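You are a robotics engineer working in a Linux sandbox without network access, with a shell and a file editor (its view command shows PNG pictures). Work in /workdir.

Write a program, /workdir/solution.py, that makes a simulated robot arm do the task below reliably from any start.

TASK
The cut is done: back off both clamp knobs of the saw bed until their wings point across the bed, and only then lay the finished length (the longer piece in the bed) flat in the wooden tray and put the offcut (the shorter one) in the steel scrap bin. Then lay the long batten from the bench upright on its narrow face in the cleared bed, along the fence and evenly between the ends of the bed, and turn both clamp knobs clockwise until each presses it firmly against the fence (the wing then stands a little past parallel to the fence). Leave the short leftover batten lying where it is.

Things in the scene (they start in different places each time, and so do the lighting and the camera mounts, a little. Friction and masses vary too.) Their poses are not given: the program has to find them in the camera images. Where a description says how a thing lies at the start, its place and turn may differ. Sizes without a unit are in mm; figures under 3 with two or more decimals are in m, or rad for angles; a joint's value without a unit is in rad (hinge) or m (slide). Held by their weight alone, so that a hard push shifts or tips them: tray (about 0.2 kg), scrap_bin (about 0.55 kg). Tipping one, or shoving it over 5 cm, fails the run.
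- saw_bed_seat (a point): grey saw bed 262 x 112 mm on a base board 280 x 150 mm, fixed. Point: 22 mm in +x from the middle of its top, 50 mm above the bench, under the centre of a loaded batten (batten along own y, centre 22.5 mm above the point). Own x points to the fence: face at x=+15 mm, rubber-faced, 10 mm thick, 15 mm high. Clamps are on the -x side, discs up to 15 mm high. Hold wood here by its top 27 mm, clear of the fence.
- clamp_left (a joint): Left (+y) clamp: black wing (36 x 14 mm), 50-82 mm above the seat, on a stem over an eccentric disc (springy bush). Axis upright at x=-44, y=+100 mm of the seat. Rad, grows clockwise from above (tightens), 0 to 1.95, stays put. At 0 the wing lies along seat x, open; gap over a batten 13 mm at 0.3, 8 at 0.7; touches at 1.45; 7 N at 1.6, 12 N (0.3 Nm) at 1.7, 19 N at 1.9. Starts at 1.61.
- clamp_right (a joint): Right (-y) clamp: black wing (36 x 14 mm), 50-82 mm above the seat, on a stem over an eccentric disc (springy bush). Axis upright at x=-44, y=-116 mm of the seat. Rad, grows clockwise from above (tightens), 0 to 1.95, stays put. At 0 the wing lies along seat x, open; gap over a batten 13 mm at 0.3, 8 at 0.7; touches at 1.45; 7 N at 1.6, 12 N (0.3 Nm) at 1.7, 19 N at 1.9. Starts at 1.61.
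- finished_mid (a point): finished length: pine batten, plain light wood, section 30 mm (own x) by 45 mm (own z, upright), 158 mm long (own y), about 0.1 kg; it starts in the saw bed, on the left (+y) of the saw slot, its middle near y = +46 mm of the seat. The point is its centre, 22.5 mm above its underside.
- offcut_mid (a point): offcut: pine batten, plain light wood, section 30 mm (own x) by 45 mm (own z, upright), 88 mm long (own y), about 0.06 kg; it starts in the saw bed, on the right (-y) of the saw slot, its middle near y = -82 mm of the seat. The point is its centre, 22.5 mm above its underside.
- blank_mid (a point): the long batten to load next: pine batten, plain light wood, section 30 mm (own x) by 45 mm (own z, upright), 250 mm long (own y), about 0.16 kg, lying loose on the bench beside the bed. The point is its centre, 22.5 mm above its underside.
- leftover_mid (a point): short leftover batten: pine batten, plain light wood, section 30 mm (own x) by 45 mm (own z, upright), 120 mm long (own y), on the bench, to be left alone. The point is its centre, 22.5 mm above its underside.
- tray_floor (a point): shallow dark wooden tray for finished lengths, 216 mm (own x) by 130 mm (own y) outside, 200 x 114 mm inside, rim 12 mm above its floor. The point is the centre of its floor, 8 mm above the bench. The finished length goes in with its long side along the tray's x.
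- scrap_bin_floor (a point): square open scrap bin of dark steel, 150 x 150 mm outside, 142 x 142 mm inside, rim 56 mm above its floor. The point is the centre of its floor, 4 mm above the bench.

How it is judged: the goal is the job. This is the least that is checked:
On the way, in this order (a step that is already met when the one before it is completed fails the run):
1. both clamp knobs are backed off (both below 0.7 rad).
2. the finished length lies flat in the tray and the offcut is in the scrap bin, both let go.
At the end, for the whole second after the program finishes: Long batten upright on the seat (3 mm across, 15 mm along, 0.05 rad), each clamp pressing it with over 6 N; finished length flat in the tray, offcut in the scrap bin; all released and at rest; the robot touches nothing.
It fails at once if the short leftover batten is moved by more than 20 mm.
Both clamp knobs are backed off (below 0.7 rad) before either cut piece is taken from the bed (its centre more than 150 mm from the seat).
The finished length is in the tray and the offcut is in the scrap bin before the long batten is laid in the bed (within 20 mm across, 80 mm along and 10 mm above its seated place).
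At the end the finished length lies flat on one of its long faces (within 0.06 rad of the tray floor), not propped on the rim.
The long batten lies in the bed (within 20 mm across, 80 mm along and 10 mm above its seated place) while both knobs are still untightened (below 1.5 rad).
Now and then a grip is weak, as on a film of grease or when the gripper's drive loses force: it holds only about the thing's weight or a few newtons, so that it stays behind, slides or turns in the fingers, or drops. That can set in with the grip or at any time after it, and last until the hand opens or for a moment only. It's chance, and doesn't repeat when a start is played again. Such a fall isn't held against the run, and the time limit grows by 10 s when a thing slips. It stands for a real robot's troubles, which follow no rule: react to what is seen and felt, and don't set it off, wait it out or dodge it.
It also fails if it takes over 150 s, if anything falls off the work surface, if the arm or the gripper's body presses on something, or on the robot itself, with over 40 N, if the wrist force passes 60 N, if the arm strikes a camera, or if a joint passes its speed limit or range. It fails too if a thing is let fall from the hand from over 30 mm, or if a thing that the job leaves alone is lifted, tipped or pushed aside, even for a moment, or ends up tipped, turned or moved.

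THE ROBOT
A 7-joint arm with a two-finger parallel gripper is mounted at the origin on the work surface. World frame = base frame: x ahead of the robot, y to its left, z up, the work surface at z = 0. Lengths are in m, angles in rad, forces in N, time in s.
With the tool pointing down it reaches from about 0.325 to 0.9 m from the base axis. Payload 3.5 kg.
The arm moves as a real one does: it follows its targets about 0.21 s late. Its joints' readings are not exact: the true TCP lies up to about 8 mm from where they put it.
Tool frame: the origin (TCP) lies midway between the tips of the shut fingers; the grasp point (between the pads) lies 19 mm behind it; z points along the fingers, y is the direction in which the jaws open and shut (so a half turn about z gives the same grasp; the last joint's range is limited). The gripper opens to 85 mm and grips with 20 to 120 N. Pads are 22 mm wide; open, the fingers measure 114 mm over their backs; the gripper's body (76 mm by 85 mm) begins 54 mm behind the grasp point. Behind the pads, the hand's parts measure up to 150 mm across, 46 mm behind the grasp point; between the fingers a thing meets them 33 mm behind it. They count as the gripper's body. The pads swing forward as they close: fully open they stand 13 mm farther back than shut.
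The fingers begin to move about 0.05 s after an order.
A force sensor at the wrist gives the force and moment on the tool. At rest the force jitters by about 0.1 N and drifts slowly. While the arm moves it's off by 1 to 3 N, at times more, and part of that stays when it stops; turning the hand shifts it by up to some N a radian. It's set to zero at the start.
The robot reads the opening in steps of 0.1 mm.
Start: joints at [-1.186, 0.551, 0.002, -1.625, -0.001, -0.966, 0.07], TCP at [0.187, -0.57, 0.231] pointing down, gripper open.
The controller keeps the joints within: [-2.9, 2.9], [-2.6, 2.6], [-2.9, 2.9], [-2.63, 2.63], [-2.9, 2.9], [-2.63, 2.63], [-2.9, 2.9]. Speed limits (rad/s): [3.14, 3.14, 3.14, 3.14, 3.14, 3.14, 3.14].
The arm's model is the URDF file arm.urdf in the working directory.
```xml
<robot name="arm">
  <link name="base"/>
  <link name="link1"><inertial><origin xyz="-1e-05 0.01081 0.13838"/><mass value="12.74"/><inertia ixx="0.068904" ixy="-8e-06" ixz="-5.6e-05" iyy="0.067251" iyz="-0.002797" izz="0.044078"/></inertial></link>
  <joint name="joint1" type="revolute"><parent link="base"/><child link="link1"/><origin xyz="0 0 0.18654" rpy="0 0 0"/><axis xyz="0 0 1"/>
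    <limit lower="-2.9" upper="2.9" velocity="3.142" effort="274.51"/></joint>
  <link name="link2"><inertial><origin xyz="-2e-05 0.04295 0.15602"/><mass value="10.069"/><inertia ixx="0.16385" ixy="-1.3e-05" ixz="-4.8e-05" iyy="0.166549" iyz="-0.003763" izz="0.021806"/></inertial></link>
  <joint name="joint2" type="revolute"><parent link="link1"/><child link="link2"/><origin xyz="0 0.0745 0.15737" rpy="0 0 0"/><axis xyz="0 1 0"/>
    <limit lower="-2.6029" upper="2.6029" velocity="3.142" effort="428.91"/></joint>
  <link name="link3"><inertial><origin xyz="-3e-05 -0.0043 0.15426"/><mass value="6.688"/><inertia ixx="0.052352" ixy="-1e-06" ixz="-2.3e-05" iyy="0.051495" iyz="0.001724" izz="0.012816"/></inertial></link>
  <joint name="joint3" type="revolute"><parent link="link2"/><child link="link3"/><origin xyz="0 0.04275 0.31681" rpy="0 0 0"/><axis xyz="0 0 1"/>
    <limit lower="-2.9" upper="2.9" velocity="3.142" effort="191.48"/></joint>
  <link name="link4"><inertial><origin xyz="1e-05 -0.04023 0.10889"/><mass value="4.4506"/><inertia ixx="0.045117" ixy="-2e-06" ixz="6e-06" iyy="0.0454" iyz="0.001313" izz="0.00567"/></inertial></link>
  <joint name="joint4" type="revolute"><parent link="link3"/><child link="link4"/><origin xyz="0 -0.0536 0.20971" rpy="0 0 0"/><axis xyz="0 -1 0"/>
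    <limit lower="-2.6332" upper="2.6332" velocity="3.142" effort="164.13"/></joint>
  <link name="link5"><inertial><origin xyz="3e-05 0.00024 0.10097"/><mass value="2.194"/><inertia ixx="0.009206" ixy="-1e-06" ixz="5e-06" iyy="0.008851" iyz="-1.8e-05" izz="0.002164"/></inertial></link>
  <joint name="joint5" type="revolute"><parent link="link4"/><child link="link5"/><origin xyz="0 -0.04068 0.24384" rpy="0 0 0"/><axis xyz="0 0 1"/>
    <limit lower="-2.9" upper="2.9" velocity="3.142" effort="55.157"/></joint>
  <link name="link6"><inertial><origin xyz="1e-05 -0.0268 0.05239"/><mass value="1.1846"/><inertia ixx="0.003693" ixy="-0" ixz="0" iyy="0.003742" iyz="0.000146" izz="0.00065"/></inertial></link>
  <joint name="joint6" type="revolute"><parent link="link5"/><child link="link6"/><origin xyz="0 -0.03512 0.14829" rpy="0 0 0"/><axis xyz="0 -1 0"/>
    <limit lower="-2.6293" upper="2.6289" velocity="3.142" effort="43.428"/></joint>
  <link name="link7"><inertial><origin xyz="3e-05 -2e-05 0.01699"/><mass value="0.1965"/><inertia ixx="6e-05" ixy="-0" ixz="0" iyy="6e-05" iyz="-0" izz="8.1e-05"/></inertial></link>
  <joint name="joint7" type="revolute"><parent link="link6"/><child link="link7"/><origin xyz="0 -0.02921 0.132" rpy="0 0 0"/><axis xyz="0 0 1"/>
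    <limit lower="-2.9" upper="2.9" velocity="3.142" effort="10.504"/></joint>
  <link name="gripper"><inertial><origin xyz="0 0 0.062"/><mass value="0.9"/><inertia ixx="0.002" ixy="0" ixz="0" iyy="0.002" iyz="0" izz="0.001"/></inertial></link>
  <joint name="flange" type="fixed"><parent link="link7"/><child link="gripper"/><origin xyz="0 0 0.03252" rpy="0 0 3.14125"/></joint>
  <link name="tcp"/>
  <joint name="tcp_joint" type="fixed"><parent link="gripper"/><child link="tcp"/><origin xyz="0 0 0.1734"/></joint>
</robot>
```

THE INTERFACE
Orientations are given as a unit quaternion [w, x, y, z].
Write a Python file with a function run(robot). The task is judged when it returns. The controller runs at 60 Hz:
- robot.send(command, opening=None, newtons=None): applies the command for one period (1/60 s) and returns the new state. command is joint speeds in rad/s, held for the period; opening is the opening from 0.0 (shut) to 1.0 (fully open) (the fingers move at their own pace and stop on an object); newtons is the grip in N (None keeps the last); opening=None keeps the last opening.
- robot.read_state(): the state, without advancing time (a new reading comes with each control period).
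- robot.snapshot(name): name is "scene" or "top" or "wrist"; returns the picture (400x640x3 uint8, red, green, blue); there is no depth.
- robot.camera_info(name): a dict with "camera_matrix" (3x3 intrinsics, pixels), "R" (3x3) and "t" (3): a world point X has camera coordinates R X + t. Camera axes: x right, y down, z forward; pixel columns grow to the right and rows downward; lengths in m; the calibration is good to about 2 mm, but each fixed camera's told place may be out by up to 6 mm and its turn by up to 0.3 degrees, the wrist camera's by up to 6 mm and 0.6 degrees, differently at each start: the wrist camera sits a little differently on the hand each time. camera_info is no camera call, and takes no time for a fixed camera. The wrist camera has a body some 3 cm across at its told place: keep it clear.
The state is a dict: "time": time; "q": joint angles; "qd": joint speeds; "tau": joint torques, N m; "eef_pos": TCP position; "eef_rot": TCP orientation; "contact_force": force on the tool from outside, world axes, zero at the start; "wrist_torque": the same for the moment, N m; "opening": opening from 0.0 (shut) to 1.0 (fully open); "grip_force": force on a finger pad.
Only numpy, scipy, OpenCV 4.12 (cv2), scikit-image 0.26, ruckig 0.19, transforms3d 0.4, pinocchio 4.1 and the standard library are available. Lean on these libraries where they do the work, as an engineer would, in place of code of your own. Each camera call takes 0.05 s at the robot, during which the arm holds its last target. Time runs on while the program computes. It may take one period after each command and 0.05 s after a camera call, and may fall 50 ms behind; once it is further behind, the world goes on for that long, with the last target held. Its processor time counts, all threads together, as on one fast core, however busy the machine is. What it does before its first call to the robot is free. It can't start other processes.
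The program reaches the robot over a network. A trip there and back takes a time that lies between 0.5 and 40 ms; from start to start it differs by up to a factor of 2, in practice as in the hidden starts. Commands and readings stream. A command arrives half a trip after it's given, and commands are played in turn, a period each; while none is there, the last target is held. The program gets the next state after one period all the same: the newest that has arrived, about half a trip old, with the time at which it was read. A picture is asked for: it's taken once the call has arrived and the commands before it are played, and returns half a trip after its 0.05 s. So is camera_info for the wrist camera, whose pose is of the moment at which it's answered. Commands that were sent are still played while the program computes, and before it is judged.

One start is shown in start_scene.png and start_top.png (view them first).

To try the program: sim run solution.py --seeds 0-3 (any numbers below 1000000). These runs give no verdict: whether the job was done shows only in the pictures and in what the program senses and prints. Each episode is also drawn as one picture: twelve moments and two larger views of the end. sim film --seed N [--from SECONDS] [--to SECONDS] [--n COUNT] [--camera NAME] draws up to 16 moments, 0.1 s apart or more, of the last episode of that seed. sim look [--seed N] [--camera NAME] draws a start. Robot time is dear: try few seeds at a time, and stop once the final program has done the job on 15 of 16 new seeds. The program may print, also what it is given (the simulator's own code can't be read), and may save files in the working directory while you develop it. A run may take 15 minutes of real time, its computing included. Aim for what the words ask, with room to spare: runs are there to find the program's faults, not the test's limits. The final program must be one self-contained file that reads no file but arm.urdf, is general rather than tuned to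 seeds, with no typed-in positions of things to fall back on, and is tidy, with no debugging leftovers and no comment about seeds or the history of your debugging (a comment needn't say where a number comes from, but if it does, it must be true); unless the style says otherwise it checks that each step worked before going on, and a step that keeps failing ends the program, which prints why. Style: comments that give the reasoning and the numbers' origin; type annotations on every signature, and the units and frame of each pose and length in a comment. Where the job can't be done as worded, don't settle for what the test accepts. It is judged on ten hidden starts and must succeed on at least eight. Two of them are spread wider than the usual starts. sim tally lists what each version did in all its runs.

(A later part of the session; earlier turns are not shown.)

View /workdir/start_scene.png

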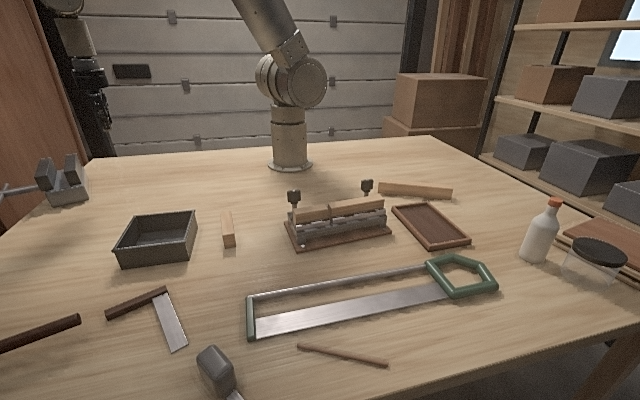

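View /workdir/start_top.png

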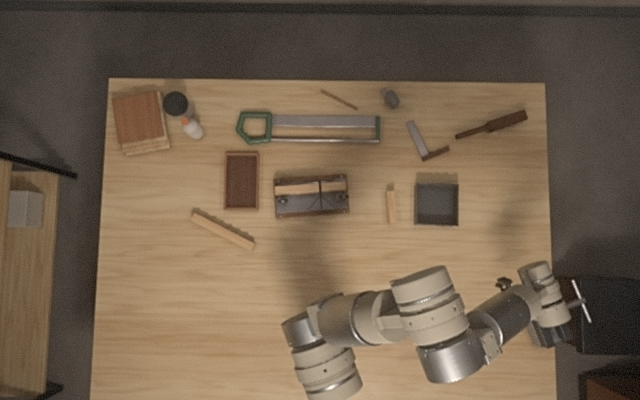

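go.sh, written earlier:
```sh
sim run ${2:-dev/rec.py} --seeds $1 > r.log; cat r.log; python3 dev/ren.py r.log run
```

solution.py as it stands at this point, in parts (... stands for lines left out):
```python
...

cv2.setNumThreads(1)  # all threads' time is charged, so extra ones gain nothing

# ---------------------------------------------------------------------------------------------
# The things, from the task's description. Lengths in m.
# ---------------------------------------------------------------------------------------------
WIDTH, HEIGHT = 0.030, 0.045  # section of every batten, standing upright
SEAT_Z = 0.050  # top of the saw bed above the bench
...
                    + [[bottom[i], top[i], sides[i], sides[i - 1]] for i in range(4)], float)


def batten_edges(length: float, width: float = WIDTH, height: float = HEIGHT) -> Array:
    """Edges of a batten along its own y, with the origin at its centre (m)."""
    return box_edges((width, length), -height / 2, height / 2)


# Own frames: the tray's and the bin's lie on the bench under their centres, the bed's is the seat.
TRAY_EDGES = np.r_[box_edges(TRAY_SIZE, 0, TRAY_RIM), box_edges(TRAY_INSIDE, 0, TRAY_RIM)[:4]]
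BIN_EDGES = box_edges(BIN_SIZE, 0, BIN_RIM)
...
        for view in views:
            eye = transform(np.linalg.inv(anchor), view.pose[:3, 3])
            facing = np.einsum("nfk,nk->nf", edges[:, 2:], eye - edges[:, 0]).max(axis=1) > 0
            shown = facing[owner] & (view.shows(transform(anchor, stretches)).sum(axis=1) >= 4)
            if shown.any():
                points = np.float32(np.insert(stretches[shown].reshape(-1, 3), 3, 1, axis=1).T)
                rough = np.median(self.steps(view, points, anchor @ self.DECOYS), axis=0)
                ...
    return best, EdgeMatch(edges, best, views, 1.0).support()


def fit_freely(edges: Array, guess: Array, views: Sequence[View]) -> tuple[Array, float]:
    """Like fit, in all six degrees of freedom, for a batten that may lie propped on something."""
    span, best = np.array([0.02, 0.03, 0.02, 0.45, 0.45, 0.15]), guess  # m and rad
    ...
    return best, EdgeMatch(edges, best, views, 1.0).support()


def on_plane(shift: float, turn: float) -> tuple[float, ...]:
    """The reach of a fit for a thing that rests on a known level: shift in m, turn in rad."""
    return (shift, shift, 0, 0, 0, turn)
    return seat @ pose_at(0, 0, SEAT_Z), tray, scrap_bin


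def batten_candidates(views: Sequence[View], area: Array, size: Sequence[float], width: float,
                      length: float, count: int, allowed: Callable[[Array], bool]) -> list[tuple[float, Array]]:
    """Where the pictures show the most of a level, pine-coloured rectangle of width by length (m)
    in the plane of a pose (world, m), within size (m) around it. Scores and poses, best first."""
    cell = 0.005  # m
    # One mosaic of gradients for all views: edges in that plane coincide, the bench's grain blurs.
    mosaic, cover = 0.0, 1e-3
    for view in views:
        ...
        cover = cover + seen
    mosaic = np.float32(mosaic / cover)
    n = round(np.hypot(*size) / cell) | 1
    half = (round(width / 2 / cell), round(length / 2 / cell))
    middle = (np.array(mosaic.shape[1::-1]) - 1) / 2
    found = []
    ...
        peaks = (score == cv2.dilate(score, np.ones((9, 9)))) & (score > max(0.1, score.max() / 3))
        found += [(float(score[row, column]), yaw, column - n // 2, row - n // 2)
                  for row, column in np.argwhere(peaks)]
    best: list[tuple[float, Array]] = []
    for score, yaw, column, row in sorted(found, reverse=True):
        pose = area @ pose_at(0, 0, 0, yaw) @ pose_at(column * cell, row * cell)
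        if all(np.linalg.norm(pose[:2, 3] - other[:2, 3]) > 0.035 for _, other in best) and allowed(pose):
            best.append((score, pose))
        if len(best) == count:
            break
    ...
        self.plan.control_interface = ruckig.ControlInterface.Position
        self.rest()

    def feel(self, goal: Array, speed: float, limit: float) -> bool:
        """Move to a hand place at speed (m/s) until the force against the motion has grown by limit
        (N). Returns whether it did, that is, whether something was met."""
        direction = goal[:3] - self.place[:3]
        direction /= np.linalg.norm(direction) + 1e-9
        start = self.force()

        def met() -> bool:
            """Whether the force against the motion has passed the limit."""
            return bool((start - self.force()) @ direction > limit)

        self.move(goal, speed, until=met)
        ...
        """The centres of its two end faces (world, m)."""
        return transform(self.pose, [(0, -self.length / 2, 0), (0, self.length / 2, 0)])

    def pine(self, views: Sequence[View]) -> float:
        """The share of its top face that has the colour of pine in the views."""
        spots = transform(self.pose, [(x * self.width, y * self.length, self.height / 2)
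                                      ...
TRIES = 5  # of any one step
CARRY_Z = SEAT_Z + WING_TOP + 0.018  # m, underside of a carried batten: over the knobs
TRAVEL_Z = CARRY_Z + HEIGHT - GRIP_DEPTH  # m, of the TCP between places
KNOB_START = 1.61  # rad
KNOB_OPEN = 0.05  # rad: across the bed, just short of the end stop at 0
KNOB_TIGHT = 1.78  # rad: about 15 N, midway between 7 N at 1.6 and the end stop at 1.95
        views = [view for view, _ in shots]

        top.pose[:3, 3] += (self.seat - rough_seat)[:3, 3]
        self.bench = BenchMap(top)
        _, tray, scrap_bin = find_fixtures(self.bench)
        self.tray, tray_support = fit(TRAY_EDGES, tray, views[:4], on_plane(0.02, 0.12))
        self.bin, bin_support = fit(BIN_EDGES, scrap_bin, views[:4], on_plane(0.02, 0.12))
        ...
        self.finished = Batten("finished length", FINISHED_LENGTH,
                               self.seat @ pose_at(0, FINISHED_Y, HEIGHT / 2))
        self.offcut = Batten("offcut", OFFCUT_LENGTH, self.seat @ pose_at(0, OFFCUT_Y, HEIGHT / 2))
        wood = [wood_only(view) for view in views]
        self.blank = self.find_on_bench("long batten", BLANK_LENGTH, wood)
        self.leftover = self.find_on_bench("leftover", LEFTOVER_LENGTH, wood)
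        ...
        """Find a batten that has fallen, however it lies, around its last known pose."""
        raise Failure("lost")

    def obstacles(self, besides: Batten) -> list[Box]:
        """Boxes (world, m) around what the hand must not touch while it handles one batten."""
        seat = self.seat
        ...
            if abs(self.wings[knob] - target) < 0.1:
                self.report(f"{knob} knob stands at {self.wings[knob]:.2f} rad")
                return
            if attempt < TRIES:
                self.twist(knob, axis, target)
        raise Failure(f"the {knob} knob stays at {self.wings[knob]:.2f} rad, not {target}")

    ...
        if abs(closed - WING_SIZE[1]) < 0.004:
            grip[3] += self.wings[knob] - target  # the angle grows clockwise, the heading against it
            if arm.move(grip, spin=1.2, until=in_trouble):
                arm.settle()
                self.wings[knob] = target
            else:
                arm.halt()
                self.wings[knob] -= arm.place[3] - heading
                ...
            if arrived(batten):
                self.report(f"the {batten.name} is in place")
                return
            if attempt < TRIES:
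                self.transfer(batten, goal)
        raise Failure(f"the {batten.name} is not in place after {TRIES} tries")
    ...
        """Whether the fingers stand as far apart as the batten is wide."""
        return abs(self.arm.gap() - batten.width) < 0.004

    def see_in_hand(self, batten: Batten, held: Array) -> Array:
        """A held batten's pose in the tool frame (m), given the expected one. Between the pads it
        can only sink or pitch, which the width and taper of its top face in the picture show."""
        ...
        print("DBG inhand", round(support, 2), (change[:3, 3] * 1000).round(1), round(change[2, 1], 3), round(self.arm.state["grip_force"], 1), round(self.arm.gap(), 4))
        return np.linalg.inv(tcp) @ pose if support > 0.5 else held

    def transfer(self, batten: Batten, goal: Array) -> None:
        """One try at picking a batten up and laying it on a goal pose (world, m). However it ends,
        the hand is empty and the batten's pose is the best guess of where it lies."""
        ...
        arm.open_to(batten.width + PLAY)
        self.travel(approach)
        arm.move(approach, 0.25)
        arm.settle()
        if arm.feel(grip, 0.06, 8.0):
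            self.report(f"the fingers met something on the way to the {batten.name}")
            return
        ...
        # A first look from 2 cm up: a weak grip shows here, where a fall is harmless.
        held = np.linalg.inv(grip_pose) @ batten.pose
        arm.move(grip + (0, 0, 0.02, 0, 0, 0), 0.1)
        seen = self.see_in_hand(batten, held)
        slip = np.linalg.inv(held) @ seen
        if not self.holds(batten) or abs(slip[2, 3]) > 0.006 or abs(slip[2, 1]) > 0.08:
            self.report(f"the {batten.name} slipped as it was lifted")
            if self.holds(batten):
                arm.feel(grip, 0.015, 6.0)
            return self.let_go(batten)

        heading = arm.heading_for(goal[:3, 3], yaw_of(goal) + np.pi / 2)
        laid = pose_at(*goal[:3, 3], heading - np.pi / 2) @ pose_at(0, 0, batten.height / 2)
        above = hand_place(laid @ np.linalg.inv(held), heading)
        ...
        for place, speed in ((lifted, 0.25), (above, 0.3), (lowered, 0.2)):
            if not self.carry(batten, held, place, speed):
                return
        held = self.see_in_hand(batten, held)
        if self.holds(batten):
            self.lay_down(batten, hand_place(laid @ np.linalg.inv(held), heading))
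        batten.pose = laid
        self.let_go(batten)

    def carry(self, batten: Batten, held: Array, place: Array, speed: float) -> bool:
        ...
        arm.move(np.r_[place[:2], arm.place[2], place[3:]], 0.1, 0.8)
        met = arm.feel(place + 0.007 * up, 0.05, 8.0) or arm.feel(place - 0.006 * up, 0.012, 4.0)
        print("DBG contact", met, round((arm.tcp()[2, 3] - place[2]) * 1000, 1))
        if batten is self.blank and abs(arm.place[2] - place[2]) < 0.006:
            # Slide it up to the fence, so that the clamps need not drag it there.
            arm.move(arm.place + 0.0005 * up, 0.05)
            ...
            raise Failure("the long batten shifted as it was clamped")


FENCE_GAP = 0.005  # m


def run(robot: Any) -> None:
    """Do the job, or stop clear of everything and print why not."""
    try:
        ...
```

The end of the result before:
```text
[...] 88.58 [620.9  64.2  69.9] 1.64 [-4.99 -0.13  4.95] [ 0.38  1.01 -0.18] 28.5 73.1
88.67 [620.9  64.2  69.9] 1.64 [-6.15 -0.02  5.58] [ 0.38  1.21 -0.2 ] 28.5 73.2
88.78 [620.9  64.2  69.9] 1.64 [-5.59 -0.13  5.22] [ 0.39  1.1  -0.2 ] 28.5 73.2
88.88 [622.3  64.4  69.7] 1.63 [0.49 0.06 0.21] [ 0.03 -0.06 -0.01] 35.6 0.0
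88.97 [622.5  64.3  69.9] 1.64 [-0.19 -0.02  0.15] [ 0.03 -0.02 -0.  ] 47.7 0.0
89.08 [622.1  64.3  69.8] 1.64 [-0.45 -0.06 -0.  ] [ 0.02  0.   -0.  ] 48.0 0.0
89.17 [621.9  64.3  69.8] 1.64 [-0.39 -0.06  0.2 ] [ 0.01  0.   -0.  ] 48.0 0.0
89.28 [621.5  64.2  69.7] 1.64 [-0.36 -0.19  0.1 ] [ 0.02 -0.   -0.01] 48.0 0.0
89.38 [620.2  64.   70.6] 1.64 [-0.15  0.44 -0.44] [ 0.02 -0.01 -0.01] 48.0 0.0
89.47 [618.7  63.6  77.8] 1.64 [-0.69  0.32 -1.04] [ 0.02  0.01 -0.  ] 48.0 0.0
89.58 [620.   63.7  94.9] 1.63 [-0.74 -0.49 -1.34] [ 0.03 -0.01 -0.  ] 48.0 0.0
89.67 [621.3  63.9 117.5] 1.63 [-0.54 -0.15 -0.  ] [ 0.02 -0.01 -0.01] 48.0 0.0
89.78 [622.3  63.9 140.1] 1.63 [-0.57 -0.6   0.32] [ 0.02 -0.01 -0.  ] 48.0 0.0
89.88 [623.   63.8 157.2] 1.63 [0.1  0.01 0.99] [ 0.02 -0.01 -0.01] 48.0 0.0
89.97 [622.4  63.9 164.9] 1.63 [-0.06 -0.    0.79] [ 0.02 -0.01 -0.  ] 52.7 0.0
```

```bash
cd /workdir; cat > dev/t5.py <<'E'
import pickle,sys,glob,time
exec(open('solution.py').read())
np.set_printoptions(precision=3,suppress=True,linewidth=200)
def inhand(b,guess,view):
    top=np.concatenate([box_edges((b.width-0.0005, b.length / 8), 0, b.height / 2,(0, b.length * (part - 3.5) / 8))[[0, 2]] for part in range(8)])
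    best=guess
    for blur,span in ((4.,np.array([.001,0,.015,.35,0,.01])),(2.,np.array([.001,0,.006,.12,0,.01])),(1.,np.array([.0005,0,.003,.05,0,.005]))):
        m=EdgeMatch(top,best,[view],blur)
        r=differential_evolution(lambda x:-m.score(m.anchor@nudges(x.T)),np.c_[-span,span],x0=np.zeros(6),popsize=15,maxiter=20,vectorized=True,updating='deferred',polish=False,seed=0,tol=0)
        best=best@nudges(r.x[None])[0]
    return best,EdgeMatch(top,best,[view],1.).support()
rng=np.random.default_rng(0)
for f in sorted(glob.glob('data/run*')):
  for e in pickle.load(open(f,'rb'))[2]:
    if e['name']=='see_in_hand':
        b=Batten(**e['args'][0]); a,K,T,u=e['views'][0]; u=np.ones((400,640),np.float32); u[370:]=0; v=View(a,K,T,u); g=e['tcp']@e['args'][1]
        o=[]
        for d in ((0,0),(.01,0),(0,.2),(-.005,-.25)):
            t=time.process_time(); p,s=inhand(b,g@nudges(np.array([[0,0,d[0],d[1],0,0]]))[0],v); c=np.linalg.inv(g)@p; o+=[c[2,3]*1000,c[2,1],s]
        print(f[-7:-4],round(e['t']),b.name[:6],np.array(o),round(time.process_time()-t,2))
E
python3 dev/t5.py
```

```text
000 40 finish [-1.515  0.039  0.989 -1.483  0.041  0.989 -1.227  0.033  0.989 -1.001  0.031  0.989] 0.03
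000 44 finish [-1.14   0.02   0.975 -1.189  0.019  0.975 -1.427  0.029  0.973 -1.028  0.019  0.974] 0.03
000 55 offcut [-1.967  0.058  0.974 -2.48   0.075  0.972 -1.951  0.053  0.973 -1.807  0.048  0.972] 0.04
000 64 offcut [-1.5    0.042  0.98  -1.359  0.031  0.977 -1.472  0.047  0.975 -1.434  0.039  0.977] 0.03
000 72 offcut [-1.247  0.024  0.982 -1.057  0.016  0.977 -1.18   0.027  0.977 -1.227  0.026  0.98 ] 0.04
000 80 offcut [-1.517  0.041  0.973 -1.409  0.033  0.976 -1.175  0.03   0.975 -1.609  0.048  0.973] 0.04
000 88 offcut [-1.301  0.05   0.977 -1.261  0.049  0.976 -0.918  0.055  0.971 -1.176  0.052  0.977] 0.04
000 93 offcut [ 0.292  0.045  0.983 -1.429  0.02   0.98   0.387  0.058  0.981  0.687  0.08   0.981] 0.04
001 40 finish [-0.08   0.005  0.965  2.018 -0.002  0.966  3.584 -0.011  0.97   3.564 -0.     0.975] 0.04
001 44 finish [-1.345  0.03   0.919 -1.353  0.031  0.916 -1.375  0.033  0.925 -1.231  0.027  0.918] 0.04
001 56 offcut [ 2.176 -0.045  0.971 -1.669  0.099  0.955 -1.655  0.086  0.95   2.209  0.001  0.969] 0.04
001 64 offcut [-1.963  0.088  0.95  -2.035  0.088  0.948  1.862 -0.057  0.965 -2.061  0.082  0.95 ] 0.04
001 68 offcut [1.856 0.065 0.977 1.842 0.065 0.977 1.931 0.052 0.976 1.805 0.054 0.979] 0.04
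001 81 long b [-3.778  0.019  0.877  0.885 -0.024  0.857 -4.12   0.035  0.886 -3.683  0.018  0.877] 0.04
001 85 long b [2.303 0.03  0.978 2.425 0.035 0.978 2.322 0.025 0.978 3.114 0.021 0.969] 0.03
```

```bash
cd /workdir; python3 - <<'E'
s=open('solution.py').read()
def rep(a,b,new):
    global s
    i=s.index(a); j=s.index(b,i); s=s[:i]+new+s[j:]
def sub(a,b):
    global s
    assert a in s,a; s=s.replace(a,b)
rep('def fit_freely','def on_plane','''def fit_freely(edges: Array, guess: Array, views: Sequence[View],
               reach: Sequence[float]) -> tuple[Array, float]:
    """Like fit, but in up to six degrees of freedom, which are too many for a grid."""
    span, best = np.array(reach, float), guess
    for blur in (3.5, 2.0, 1.0):
        match = EdgeMatch(edges, best, views, blur)
        found = differential_evolution(lambda x: -match.score(match.anchor @ nudges(x.T)),
                                       np.c_[-span, span], x0=np.zeros(6), popsize=12, maxiter=22,
                                       tol=0, vectorized=True, updating="deferred", polish=False,
                                       seed=0)
        best = best @ nudges(found.x[None])[0]
        span /= 2.5
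    return best, EdgeMatch(edges, best, views, 1.0).support()


''')
sub('''            shown = facing[owner] & (view.shows(transform(anchor, stretches)).sum(axis=1) >= 4)
''','''            world = transform(anchor, stretches)
            pixels = np.linalg.norm(view.project(world[:, 5]) - view.project(world[:, 0]), axis=1)
            shown = facing[owner] & (view.shows(world).sum(axis=1) >= 4) & (pixels > 10)
''')
rep('        wood = [wood_only','    def obstacles','''        wood = [wood_only(view) for view in views[:4]]
        # Either batten's model fits the other one in part, so the two are chosen together.
        pairs = [(long_support + short_support, long, short)
                 for (long_support, long), (short_support, short) in itertools.product(
                     battens_on_bench("long batten", BLANK_LENGTH, wood, bench),
                     battens_on_bench("leftover", LEFTOVER_LENGTH, wood, bench))
                 if clearance(short.spine(), [long.box()]) > 0.01]
        if not pairs:
            raise Failure("the two battens on the bench do not show")
        _, self.blank, self.leftover = max(pairs, key=lambda pair: pair[0])
        self.battens = [self.finished, self.offcut, self.blank, self.leftover]

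    def locate(self, batten: Batten) -> None:
        """Measure a batten's pose afresh: where it should lie or, failing that, around there."""
        arm, centre = self.arm, batten.pose[:3, 3]
        arm.open_to(STROKE)
        # Leaning 0.2 rad about the batten shows a side face as well as the top. The hand keeps to
        # the robot's side, where no fence hides that face, unless it would be too near the base.
        along = pose_at(0, 0, 0, yaw_of(batten.pose))[:2, 1]
        inwards = -np.sign(centre[:2] @ (along[1], -along[0])) * np.sign(np.hypot(*centre[:2]) - 0.44)
        heading = arm.heading_for(centre, yaw_of(batten.pose) + np.pi / 2)
        self.travel(arm.aim(centre, 0.28 + 0.4 * batten.length, heading, 0.2 * inwards * along))
        views = [arm.look()[0]]
        pose, support = fit(batten.edges(), batten.pose, views, (0.012, 0.02, 0, 0, 0, 0.1))
        pine = replace(batten, pose=pose).pine(views)
        print("DBG locate", batten.name, round(support, 2), round(pine, 2), ((np.linalg.inv(batten.pose) @ pose)[:3, 3] * 1000).round(1))
        if support > 0.55 and pine > 0.8:
            batten.pose = pose
        else:
            self.search(batten, views)

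    def search(self, batten: Batten, views: list[View]) -> None:
        """Find a batten that may have fallen, on whichever long face and on top of whatever, around
        its last known pose. The views already taken are added to."""
        arm, last = self.arm, batten.pose[:3, 3].copy()
        bearing = np.arctan2(last[1], last[0])
        spot = pose_at(0, 0, 0, bearing) @ pose_at(np.clip(np.hypot(*last[:2]), 0.47, 0.63), 0)
        for aside in (0.08, -0.2):  # m; the second round looks farther afield
            for sign in (1, -1):
                point = transform(spot, (0.06 * sign, aside * sign, 0))
                self.travel(arm.aim(point, 0.5, arm.heading_for(point, bearing + np.pi / 2)))
                views.append(arm.look()[0])
            # What fell may have pushed the tray or the bin.
            tray, support = fit(TRAY_EDGES, self.tray, views, on_plane(0.02, 0.12))
            self.tray = tray if support > 0.7 else self.tray
            scrap_bin, support = fit(BIN_EDGES, self.bin, views, on_plane(0.02, 0.12))
            self.bin = scrap_bin if support > 0.7 else self.bin
            support, found = fallen_batten(batten, views, pose_at(*last[:2]), 0.4 + 1.5 * abs(aside),
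                                           self.obstacles(batten))
            if support > 0.5:
                batten.pose, batten.width, batten.height = found.pose, found.width, found.height
                self.report(f"the {batten.name} is found {np.linalg.norm((found.pose[:3, 3] - last)[:2]):.3f} m"
                            " from where it was expected")
                return
        raise Failure(f"the {batten.name} cannot be found")

''')
sub("self.bench = BenchMap(top)","bench = BenchMap(top)"); sub("find_fixtures(self.bench)","find_fixtures(bench)")
sub('''    def pine(self, views''','''    def spine(self) -> Array:
        """Points along its centre line (world, m)."""
        return np.linspace(*self.ends(), 9)

    def pine(self, views''')
sub('''# ---------------------------------------------------------------------------------------------
# The job.''','''def battens_on_bench(name: str, length: float, views: Sequence[View],
                     bench: BenchMap) -> list[tuple[float, Batten]]:
    """Places on the free bench where an upright batten of a length (m) may be, with their support."""
    def bare(pose: Array) -> bool:
        """Whether a batten at this pose (world, m) would lie clear of other things."""
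        return bench.is_bare(pose, (WIDTH + 0.02, length))

    found = []
    for top in top_faces(views, pose_at(0.53, 0, HEIGHT), (0.6, 1.3), (WIDTH, length), 14, bare):
        batten = Batten(name, length, top @ pose_at(0, 0, -HEIGHT / 2))
        # A top face is easily taken for the side face or the shadow next to it: hence the reach.
        batten.pose, support = fit(batten.edges(), batten.pose, views, (0.028, 0.03, 0, 0, 0, 0.07))
        if bare(batten.pose):
            found.append((support, batten))
    print("DBG", name, sorted([(round(s, 2), b.pose[:2, 3].round(2).tolist()) for s, b in found])[::-1][:5])
    return found


def fallen_batten(batten: Batten, views: Sequence[View], middle: Array, side: float,
                  others: Sequence[Box]) -> tuple[float, Batten]:
    """The best supported way for a batten to lie in a square of a side (m) around a pose (world, on
    the bench) without being inside another thing, and that support."""
    def apart(trial: Batten) -> bool:
        """Whether nearly all of the centre line is in the open."""
        return np.sort([clearance(point[None], others) for point in trial.spine()])[2] > 0.004

    best = (0.0, batten)
    # It rests on the bench or in a container, or propped halfway, or on the bed or another batten.
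    for (width, height), base in itertools.product(((WIDTH, HEIGHT), (HEIGHT, WIDTH)),
                                                   (0.003, 0.027, SEAT_Z)):
        def under(top: Array) -> Batten:
            """The batten whose top face has this pose (world, m)."""
            return replace(batten, pose=top @ pose_at(0, 0, -height / 2), width=width, height=height)

        for top in top_faces(views, middle @ pose_at(0, 0, base + height), (side, side),
                             (width, batten.length), 3, lambda pose: apart(under(pose))):
            trial = under(top)
            trial.pose, support = fit_freely(trial.edges(), trial.pose, views,
                                             (0.02, 0.03, 0.016, 0.45, 0.3, 0.15))
            support *= trial.pine(views)
            print("DBG   fallen", round(support, 2), width, trial.pose[:3, 3].round(3), trial.pose[2, :2].round(2), apart(trial))
            if support > best[0] and apart(trial):
                best = (support, trial)
    return best


# ---------------------------------------------------------------------------------------------
# The job.''')
rep('def batten_candidates','    cell = 0.005  # m\n    # One','''def top_faces(views: Sequence[View], area: Array, size: Sequence[float], face: Sequence[float],
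              count: int, allowed: Callable[[Array], bool]) -> list[Array]:
    """Allowed poses (world, m), best first, where the views show the most of a level, pine-coloured
    face (width, length; m) in the plane of the area's pose, within size (m) around it."""
''')
sub("half = (round(width / 2 / cell), round(length / 2 / cell))","half = [round(extent / 2 / cell) for extent in face]")
sub("    best: list[tuple[float, Array]] = []\n    for score, yaw,","    best: list[Array] = []\n    for _, yaw,")
sub("for _, other in best) and","for other in best) and"); sub("best.append((score, pose))","best.append(pose)")
rep("def batten_edges","# Own frames","")
rep("    def see_in_hand","    def transfer",'''    def see_in_hand(self, batten: Batten, held: Array) -> Array | None:
        """A held batten's pose in the tool frame (m) if it has slipped from the one expected.
        It can sink or pitch between the pads, which the width and taper of its top face show."""
        view, tcp = self.arm.look()[0], self.arm.tcp()
        view.usable[:370] = 1  # the top face lies in front of the fingers
        sides = np.concatenate([
            box_edges((batten.width, batten.length / 8), 0, batten.height / 2,
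                      (0, batten.length * (part - 3.5) / 8))[[0, 2]] for part in range(8)])
        pose, support = fit_freely(sides, tcp @ held, [view], (0.001, 0, 0.015, 0.35, 0, 0.01))
        slip = np.linalg.inv(tcp @ held) @ pose
        print("DBG inhand", round(support, 2), (slip[:3, 3] * 1000).round(1), round(slip[2, 1], 3), round(self.arm.state["grip_force"], 1), round(self.arm.gap(), 4))
        # On firmly held battens this measured up to 4 mm at the middle and 5 mm more at the ends.
        slipped = slip[2, 3] < -0.007 or abs(slip[2, 1]) * batten.length / 2 > 0.010
        return held @ slip if slipped and support > 0.6 else None

''')
sub('''        seen = self.see_in_hand(batten, held)
        slip = np.linalg.inv(held) @ seen
        if not self.holds(batten) or abs(slip[2, 3]) > 0.006 or abs(slip[2, 1]) > 0.08:
''','''        if self.see_in_hand(batten, held) is not None or not self.holds(batten):
''')
sub('''        held = self.see_in_hand(batten, held)
        if self.holds(batten):
''','''        slipped = self.see_in_hand(batten, held)
        if slipped is not None:
            self.report(f"the {batten.name} has slipped in the fingers")
            held = slipped
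        if self.holds(batten):
''')
sub('''    def feel(self, goal: Array, speed: float, limit: float) -> bool:
        """Move to a hand place at speed (m/s) until the force against the motion has grown by limit
        (N). Returns whether it did, that is, whether something was met."""
''','''    def feel(self, goal: Array, speed: float, limit: float) -> bool:
        """Move to a hand place at speed (m/s) until the force against the motion has grown by limit
        (N), or the fingers close by 4 mm, having lost what they held. Returns whether it was
        stopped that way."""
''')
sub("        start = self.force()\n","        start, gap = self.force(), self.gap()\n")
sub('''            """Whether the force against the motion has passed the limit."""
            return bool((start - self.force()) @ direction > limit)''','''            """Whether there is a reason to stop."""
            return bool((start - self.force()) @ direction > limit
                        or (self.opening == 0 and self.gap() < gap - 0.004))''')
sub('''        if batten is self.blank and abs(''','''        if batten is self.blank and self.holds(batten) and abs(''')
sub('''            if attempt < TRIES:
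                self.transfer(batten, goal)''','''            if batten is self.blank and batten.width != WIDTH:
                raise Failure("the long batten lies on its wide face")
            if attempt < TRIES:
                self.transfer(batten, goal)''')
sub('''FENCE_GAP = 0.005  # m


''','')
sub("KNOB_START = 1.61","FENCE_GAP = 0.005  # m, kept while a batten is lowered into the bed; 15 mm are free\nKNOB_START = 1.61")
sub('''        batten.pose = laid
''','''        batten.pose = laid @ np.linalg.inv(self.seat) @ self.seat
''') if 0 else None
sub('''        if self.holds(batten):
            self.lay_down(batten, hand_place(laid @ np.linalg.inv(held), heading))
        batten.pose = laid
''','''        if self.holds(batten):
            self.lay_down(batten, hand_place(laid @ np.linalg.inv(held), heading))
        laid[:2, 3] = (arm.tcp() @ held)[:2, 3]
        batten.pose = laid
''')
sub('''                arm.settle()
                self.wings[knob] = target''','''                arm.settle()
                print("DBG torque", round(arm.state["wrist_torque"][2] - torque, 2), (arm.force() - force).round(1), round(arm.state["grip_force"]))
                self.wings[knob] = target''')
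open('solution.py','w').write(s)
E
time bash dev/go.sh 2-5
```

```text
seed 2: ran (16.32 s, 0.76 s of it while the program computed)
  peaks (forces smoothed over 0.04 s; joint_speed as a share of its limit): {'wrist_N': 1.6, 'joint_speed': 0.41}
  printed:
    Stopped: the knobs' screw heads do not show well enough to calibrate on.
    data/run_1799214925450273383.pkl
seed 3: ran (99.97 s, 2.9 s of it while the program computed)
  peaks (forces smoothed over 0.04 s; joint_speed as a share of its limit): {'wrist_N': 15.19, 'joint_speed': 0.64}
  printed:
    [0.04 0.13 0.16 0.12 0.23 0.21 0.28 0.14 0.09] [ -1.1   0.7   2.4   3.9   3.2   4.4  -0.1  -2.7  -3.    2.1  -1.5   0.6
       0.8 -18.3   3.7  19.4]
    DBG long batten [(0.82, [0.46, 0.27]), (0.36, [0.45, 0.25]), (0.27, [0.49, -0.26]), (0.27, [0.49, -0.26]), (0.25, [0.63, -0.28])]
    DBG leftover [(0.82, [0.53, -0.27]), (0.6, [0.52, 0.24]), (0.31, [0.49, 0.2]), (0.29, [0.5, -0.2]), (0.21, [0.76, 0.42])]
    DBG knob left [0.14 0.37 0.  ] 1.61 1.76
    DBG torque -0.06 [-4.3  0.5  7.2] 67
    DBG knob left [0.03 0.26 0.  ] 0.05 0.02
     25.9 s  left knob stands at 0.02 rad
    DBG knob right [0.3  0.04 0.  ] 1.61 1.62
    DBG torque -0.06 [-2.6  0.9  5.1] 71
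    DBG knob right [ 0.04 -0.04  0.  ] 0.05 0.04
     33.7 s  right knob stands at 0.04 rad
    DBG locate finished length 0.82 1.0 [-0.1  1.3  0. ]
    DBG grip [0.01 0.   0.  ]
    DBG inhand 0.97 [-0.4 -0.2  1.2] 0.093 72.3 0.0285
    DBG inhand 0.98 [ 0.1 -0.  -3.7] 0.035 72.2 0.0285
    DBG contact True 0.1
    DBG locate finished length 0.98 1.0 [-0.4 -0.   0. ]
     49.3 s  the finished length is in place
    DBG locate offcut 0.96 1.0 [ 0.2 -3.7  0. ]
    DBG grip [ 0.01   -0.0058  0.    ]
    DBG inhand 0.95 [-0.3 -0.   0.8] 0.123 70.8 0.0285
    DBG inhand 0.97 [ 0.2  0.1 -2.7] 0.028 70.9 0.0285
    DBG contact True 0.1
    DBG locate offcut 0.96 1.0 [-0.6 -1.1  0. ]
     64.6 s  the offcut is in place
    DBG locate long batten 0.78 1.0 [ 0.7 -0.4  0. ]
    DBG grip [0.01 0.   0.  ]
    DBG inhand 0.97 [ 0.1 -0.  -4.7] 0.014 70.2 0.0285
    DBG inhand 0.98 [ 0.3 -0.  -0.9] 0.034 70.2 0.0285
    DBG contact True 0.3
    DBG fence False [ 5.  -0.1  0.4]
    DBG locate long batten 0.83 1.0 [-0.2 -1.9  0. ]
     81.0 s  the long batten is in place
    DBG knob left [-0.04  0.19  0.  ] 0.02 0.02
    DBG torque 0.17 [0.3 0.8 5.9] 71
    DBG knob left [0.26 0.48 0.  ] 1.78 1.77
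     89.0 s  left knob stands at 1.77 rad
    DBG knob right [ 0.1  -0.06  0.  ] 0.04 0.04
    DBG torque 0.16 [0.2 0.2 6.5] 71
    DBG knob right [0.39 0.19 0.  ] 1.78 1.77
     97.2 s  right knob stands at 1.77 rad
    DBG locate long batten 0.82 1.0 [-0.2 -0.   0. ]
    DBG final [[0.3, 126.8, 22.5], [0.5, -123.2, 22.5]]
     98.5 s  done
    data/run_1799215007429236619.pkl
seed 4: ran (45.8 s, 2.83 s of it while the program computed)
  peaks (forces smoothed over 0.04 s; joint_speed as a share of its limit): {'wrist_N': 12.39, 'joint_speed': 0.62}
  printed:
    Traceback (most recent call last):
      File "/workdir/dev/rec.py", line 16, in run
        try: _run(r)
             ~~~~^^^
      File "solution.py", line 1236, in run
        job.work()
        ~~~~~~~~^^
      File "solution.py", line 1219, in work
        self.deliver(self.finished, self.tray @ pose_at(0, 0, TRAY_FLOOR, np.pi / 2), self.in_tray)
        ~~~~~~~~~~~~^^^^^^^^^^^^^^^^^^^^^^^^^^^^^^^^^^^^^^^^^^^^^^^^^^^^^^^^^^^^^^^^^^^^^^^^^^^^^^^
      File "solution.py", line 1075, in deliver
        self.transfer(batten, goal)
        ~~~~~~~~~~~~~^^^^^^^^^^^^^^
      File "solution.py", line 1158, in transfer
        self.lay_down(batten, hand_place(laid @ np.linalg.inv(held), heading))
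        ~~~~~~~~~~~~~^^^^^^^^^^^^^^^^^^^^^^^^^^^^^^^^^^^^^^^^^^^^^^^^^^^^^^^^^
      File "solution.py", line 1177, in lay_down
        arm.move(np.r_[place[:2], arm.place[2], place[3:]], 0.1, 0.8)
        ~~~~~~~~^^^^^^^^^^^^^^^^^^^^^^^^^^^^^^^^^^^^^^^^^^^^^^^^^^^^^
      File "solution.py", line 515, in move
        while not self.advance(goal, speed, spin):
                  ~~~~~~~~~~~~^^^^^^^^^^^^^^^^^^^
      File "solution.py", line 506, in advance
        result = self.planner.update(self.plan, self.step)
    ruckig.RuckigError: 
    [ruckig] error in step 2 in dof: 3 for t sync: 0.000000 input: 
    inp.synchronization = Synchronization.Phase
    inp.current_position = [0.4661739026217085, -0.4421872850260645, 0.07899999999999997, -3.17651864051292, 6.794333614242502e-18, -2.174186756557602e-17]
    inp.current_velocity = [-2.775557561562891e-17, -1.232595164407831e-32, 0, 2.220446049250313e-16, 8.673617379884039e-18, -2.775557561562893e-17]
    inp.current_acceleration = [0, 0, 0, 0, 0, 0]
    inp.target_position = [0.4661739026217085, -0.4421872850260645, 0.07899999999999997, -3.17651864051292, 0, 0]
    inp.target_velocity = [0, 0, 0, 0, 0, 0]
    inp.target_acceleration = [0, 0, 0, 0, 0, 0]
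    inp.max_velocity = [0.1, 0.1, 0.1, 0.8, 0.7, 0.7]
    inp.max_acceleration = [1.2, 1.2, 1.2, 4.5, 2, 2]
    inp.max_jerk = [8, 8, 8, 30, 15, 15]
    inp.max_position = [inf, inf, inf, inf, inf, inf]
    inp.min_position = [-inf, -inf, -inf, -inf, -inf, -inf]
    
    [0.07 0.09 0.16 0.18 0.21 0.05 0.14 0.23 0.19 0.22 0.14] [  0.    3.6  -4.5   4.6  -1.    6.8  -0.1  -3.   -4.    1.5  -0.7   0.8
       1.7 -14.9   4.3  -5.3]
    DBG long batten [(0.7, [0.52, -0.18]), (0.7, [0.52, -0.18]), (0.32, [0.58, -0.26]), (0.31, [0.57, -0.52]), (0.25, [0.59, 0.3])]
    DBG leftover [(0.92, [0.57, -0.45]), (0.81, [0.59, 0.29]), (0.37, [0.46, -0.21]), (0.37, [0.46, -0.21]), (0.27, [0.58, -0.16])]
    DBG knob left [-0.    0.32  0.  ] 1.61 1.61
    DBG torque -0.04 [ 1.8 -2.   5.7] 72
    DBG knob left [-0.1  -0.01  0.  ] 0.05 0.08
     25.6 s  left knob stands at 0.08 rad
    DBG knob right [0.16 0.18 0.  ] 1.61 1.62
    DBG torque -0.04 [ 1.2 -2.   6.4] 72
    DBG knob right [-0.03 -0.05  0.  ] 0.05 0.05
     33.5 s  right knob stands at 0.05 rad
    DBG locate finished length 0.82 1.0 [0.6 1.5 0. ]
    DBG grip [0.01 0.   0.  ]
    DBG inhand 0.92 [ 0.4  0.1 -2. ] 0.077 70.5 0.0285
    DBG inhand 0.95 [ 0.5 -0.1 -5. ] 0.059 70.4 0.0285
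    Traceback (most recent call last):
      File "/workdir/dev/rec.py", line 16, in run
        try: _run(r)
             ~~~~^^^
      File "solution.py", line 1236, in run
        job.work()
        ~~~~~~~~^^
      File "solution.py", line 1219, in work
        self.deliver(self.finished, self.tray @ pose_at(0, 0, TRAY_FLOOR, np.pi / 2), self.in_tray)
        ~~~~~~~~~~~~^^^^^^^^^^^^^^^^^^^^^^^^^^^^^^^^^^^^^^^^^^^^^^^^^^^^^^^^^^^^^^^^^^^^^^^^^^^^^^^
      File "solution.py", line 1075, in deliver
        self.transfer(batten, goal)
        ~~~~~~~~~~~~~^^^^^^^^^^^^^^
      File "solution.py", line 1158, in transfer
        self.lay_down(batten, hand_place(laid @ np.linalg.inv(held), heading))
        ~~~~~~~~~~~~~^^^^^^^^^^^^^^^^^^^^^^^^^^^^^^^^^^^^^^^^^^^^^^^^^^^^^^^^^
      File "solution.py", line 1177, in lay_down
        arm.move(np.r_[place[:2], arm.place[2], place[3:]], 0.1, 0.8)
        ~~~~~~~~^^^^^^^^^^^^^^^^^^^^^^^^^^^^^^^^^^^^^^^^^^^^^^^^^^^^^
      File "solution.py", line 515, in move
        while not self.advance(goal, speed, spin):
                  ~~~~~~~~~~~~^^^^^^^^^^^^^^^^^^^
      File "solution.py", line 506, in advance
        result = self.planner.update(self.plan, self.step)
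    ruckig.RuckigError: 
    [ruckig] error in step 2 in dof: 3 for t sync: 0.000000 input: 
    inp.synchronization = Synchronization.Phase
    inp.current_position = [0.4661739026217085, -0.4421872850260645, 0.07899999999999997, -3.17651864051292, 6.794333614242502e-18, -2.174186756557602e-17]
    inp.current_velocity = [-2.775557561562891e-17, -1.232595164407831e-32, 0, 2.220446049250313e-16, 8.673617379884039e-18, -2.775557561562893e-17]
    inp.current_acceleration = [0, 0, 0, 0, 0, 0]
    inp.target_position = [0.4661739026217085, -0.4421872850260645, 0.07899999999999997, -3.17651864051292, 0, 0]
    inp.target_velocity = [0, 0, 0, 0, 0, 0]
    inp.target_acceleration = [0, 0, 0, 0, 0, 0]
    inp.max_velocity = [0.1, 0.1, 0.1, 0.8, 0.7, 0.7]
    inp.max_acceleration = [1.2, 1.2, 1.2, 4.5, 2, 2]
    inp.max_jerk = [8, 8, 8, 30, 15, 15]
    inp.max_position = [inf, inf, inf, inf, inf, inf]
    inp.min_position = [-inf, -inf, -inf, -inf, -inf, -inf]
    
    
    data/run_1799214953393619720.pkl
seed 5: ran (74.57 s, 5.29 s of it while the program computed)
  peaks (forces smoothed over 0.04 s; joint_speed as a share of its limit): {'wrist_N': 15.41, 'joint_speed': 0.64}
  printed:
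    [0.02 0.05 0.11 0.16 0.04 0.17 0.26 0.2  0.17 0.11 0.1 ] [-1.9  5.  -1.4 -0.  -1.  -0.4 -0.1 -2.4 -1.7  2.2 -1.2  0.1 -0.1 -0.7
      7.6 15.5]
    DBG long batten [(0.45, [0.45, 0.29]), (0.41, [0.44, 0.27]), (0.34, [0.65, -0.2]), (0.34, [0.51, -0.13]), (0.19, [0.65, -0.25])]
    DBG leftover [(0.65, [0.59, -0.24]), (0.51, [0.59, -0.23]), (0.44, [0.59, -0.23]), (0.33, [0.48, 0.35]), (0.33, [0.41, 0.23])]
    DBG knob left [-0.01  0.05  0.  ] 1.61 1.62
    DBG torque 0.02 [-3.  -0.8  6. ] 71
    DBG knob left [0.07 0.41 0.  ] 0.05 0.05
     25.7 s  left knob stands at 0.05 rad
    DBG knob right [ 0.29 -0.16  0.  ] 1.61 1.63
    DBG torque 0.03 [-3.1 -0.5  6.6] 71
    DBG knob right [0.37 0.22 0.  ] 0.05 0.06
     33.5 s  right knob stands at 0.06 rad
    DBG locate finished length 0.71 1.0 [-0.2  1.3  0. ]
    DBG grip [0.01 0.   0.  ]
    DBG inhand 0.95 [ 0.2 -0.2 -5.5] 0.082 71.4 0.0285
    DBG inhand 0.96 [ 0.5 -0.1 -5.5] 0.049 71.4 0.0285
    DBG contact True 0.4
    DBG locate finished length 0.88 1.0 [-0.4 -0.2  0. ]
     49.3 s  the finished length is in place
    DBG locate offcut 0.91 1.0 [-1.2  1.3  0. ]
    DBG grip [0.01 0.   0.  ]
    DBG inhand 0.95 [ 0.3 -0.1 -6.1] 0.098 71.0 0.0285
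    DBG inhand 0.98 [ 0.3 -0.  -5.7] 0.041 71.0 0.0285
    DBG contact True 0.4
    DBG locate offcut 0.97 1.0 [0.2 0.4 0. ]
     64.8 s  the offcut is in place
    DBG locate long batten 0.07 1.0 [-16.2  -5.5   0. ]
    DBG   fallen 0.53 0.03 [0.428 0.301 0.018] [-0. -0.] True
    DBG   fallen 0.45 0.03 [0.395 0.316 0.012] [ 0.41 -0.07] True
    DBG   fallen 0.32 0.03 [0.583 0.316 0.029] [0.37 0.02] True
    DBG   fallen 0.12 0.03 [0.436 0.266 0.06 ] [-0.25 -0.55] True
    DBG   fallen 0.38 0.03 [0.407 0.314 0.047] [ 0.13 -0.19] True
    DBG   fallen 0.12 0.03 [0.436 0.266 0.061] [-0.25 -0.54] True
    DBG   fallen 0.1 0.03 [0.554 0.124 0.082] [ 0.02 -0.52] False
    DBG   fallen 0.11 0.03 [0.439 0.273 0.065] [-0.24 -0.5 ] True
    DBG   fallen 0.16 0.03 [0.364 0.162 0.073] [-0.29  0.13] True
    DBG   fallen 0.57 0.045 [0.437 0.296 0.021] [-0.26 -0.  ] True
    DBG   fallen 0.28 0.045 [ 0.581  0.29  -0.001] [ 0.39 -0.06] False
    DBG   fallen 0.25 0.045 [0.415 0.318 0.022] [ 0.12 -0.02] True
    DBG   fallen 0.45 0.045 [0.434 0.297 0.023] [-0.02 -0.02] True
    DBG   fallen 0.21 0.045 [0.568 0.298 0.046] [-0.36  0.2 ] True
    DBG   fallen 0.57 0.045 [0.575 0.365 0.028] [-0.12 -0.14] True
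    DBG   fallen 0.39 0.045 [0.424 0.306 0.042] [-0.18 -0.06] True
    DBG   fallen 0.33 0.045 [0.419 0.303 0.045] [-0.08 -0.17] True
    DBG   fallen 0.25 0.045 [0.512 0.347 0.042] [-0.39  0.19] True
     70.9 s  the long batten is found 0.015 m from where it was expected
    Stopped: the long batten lies on its wide face.
    data/run_1799214979244695190.pkl
seed 2 drawn, picture: /workdir/pics/film_39_2.png
seed 3 drawn, picture: /workdir/pics/film_39_3.png
seed 4 drawn, picture: /workdir/pics/film_39_4.png
seed 5 drawn, picture: /workdir/pics/film_39_5.png
4 run

real	1m42.901s
user	0m0.046s
sys	0m0.022s
```

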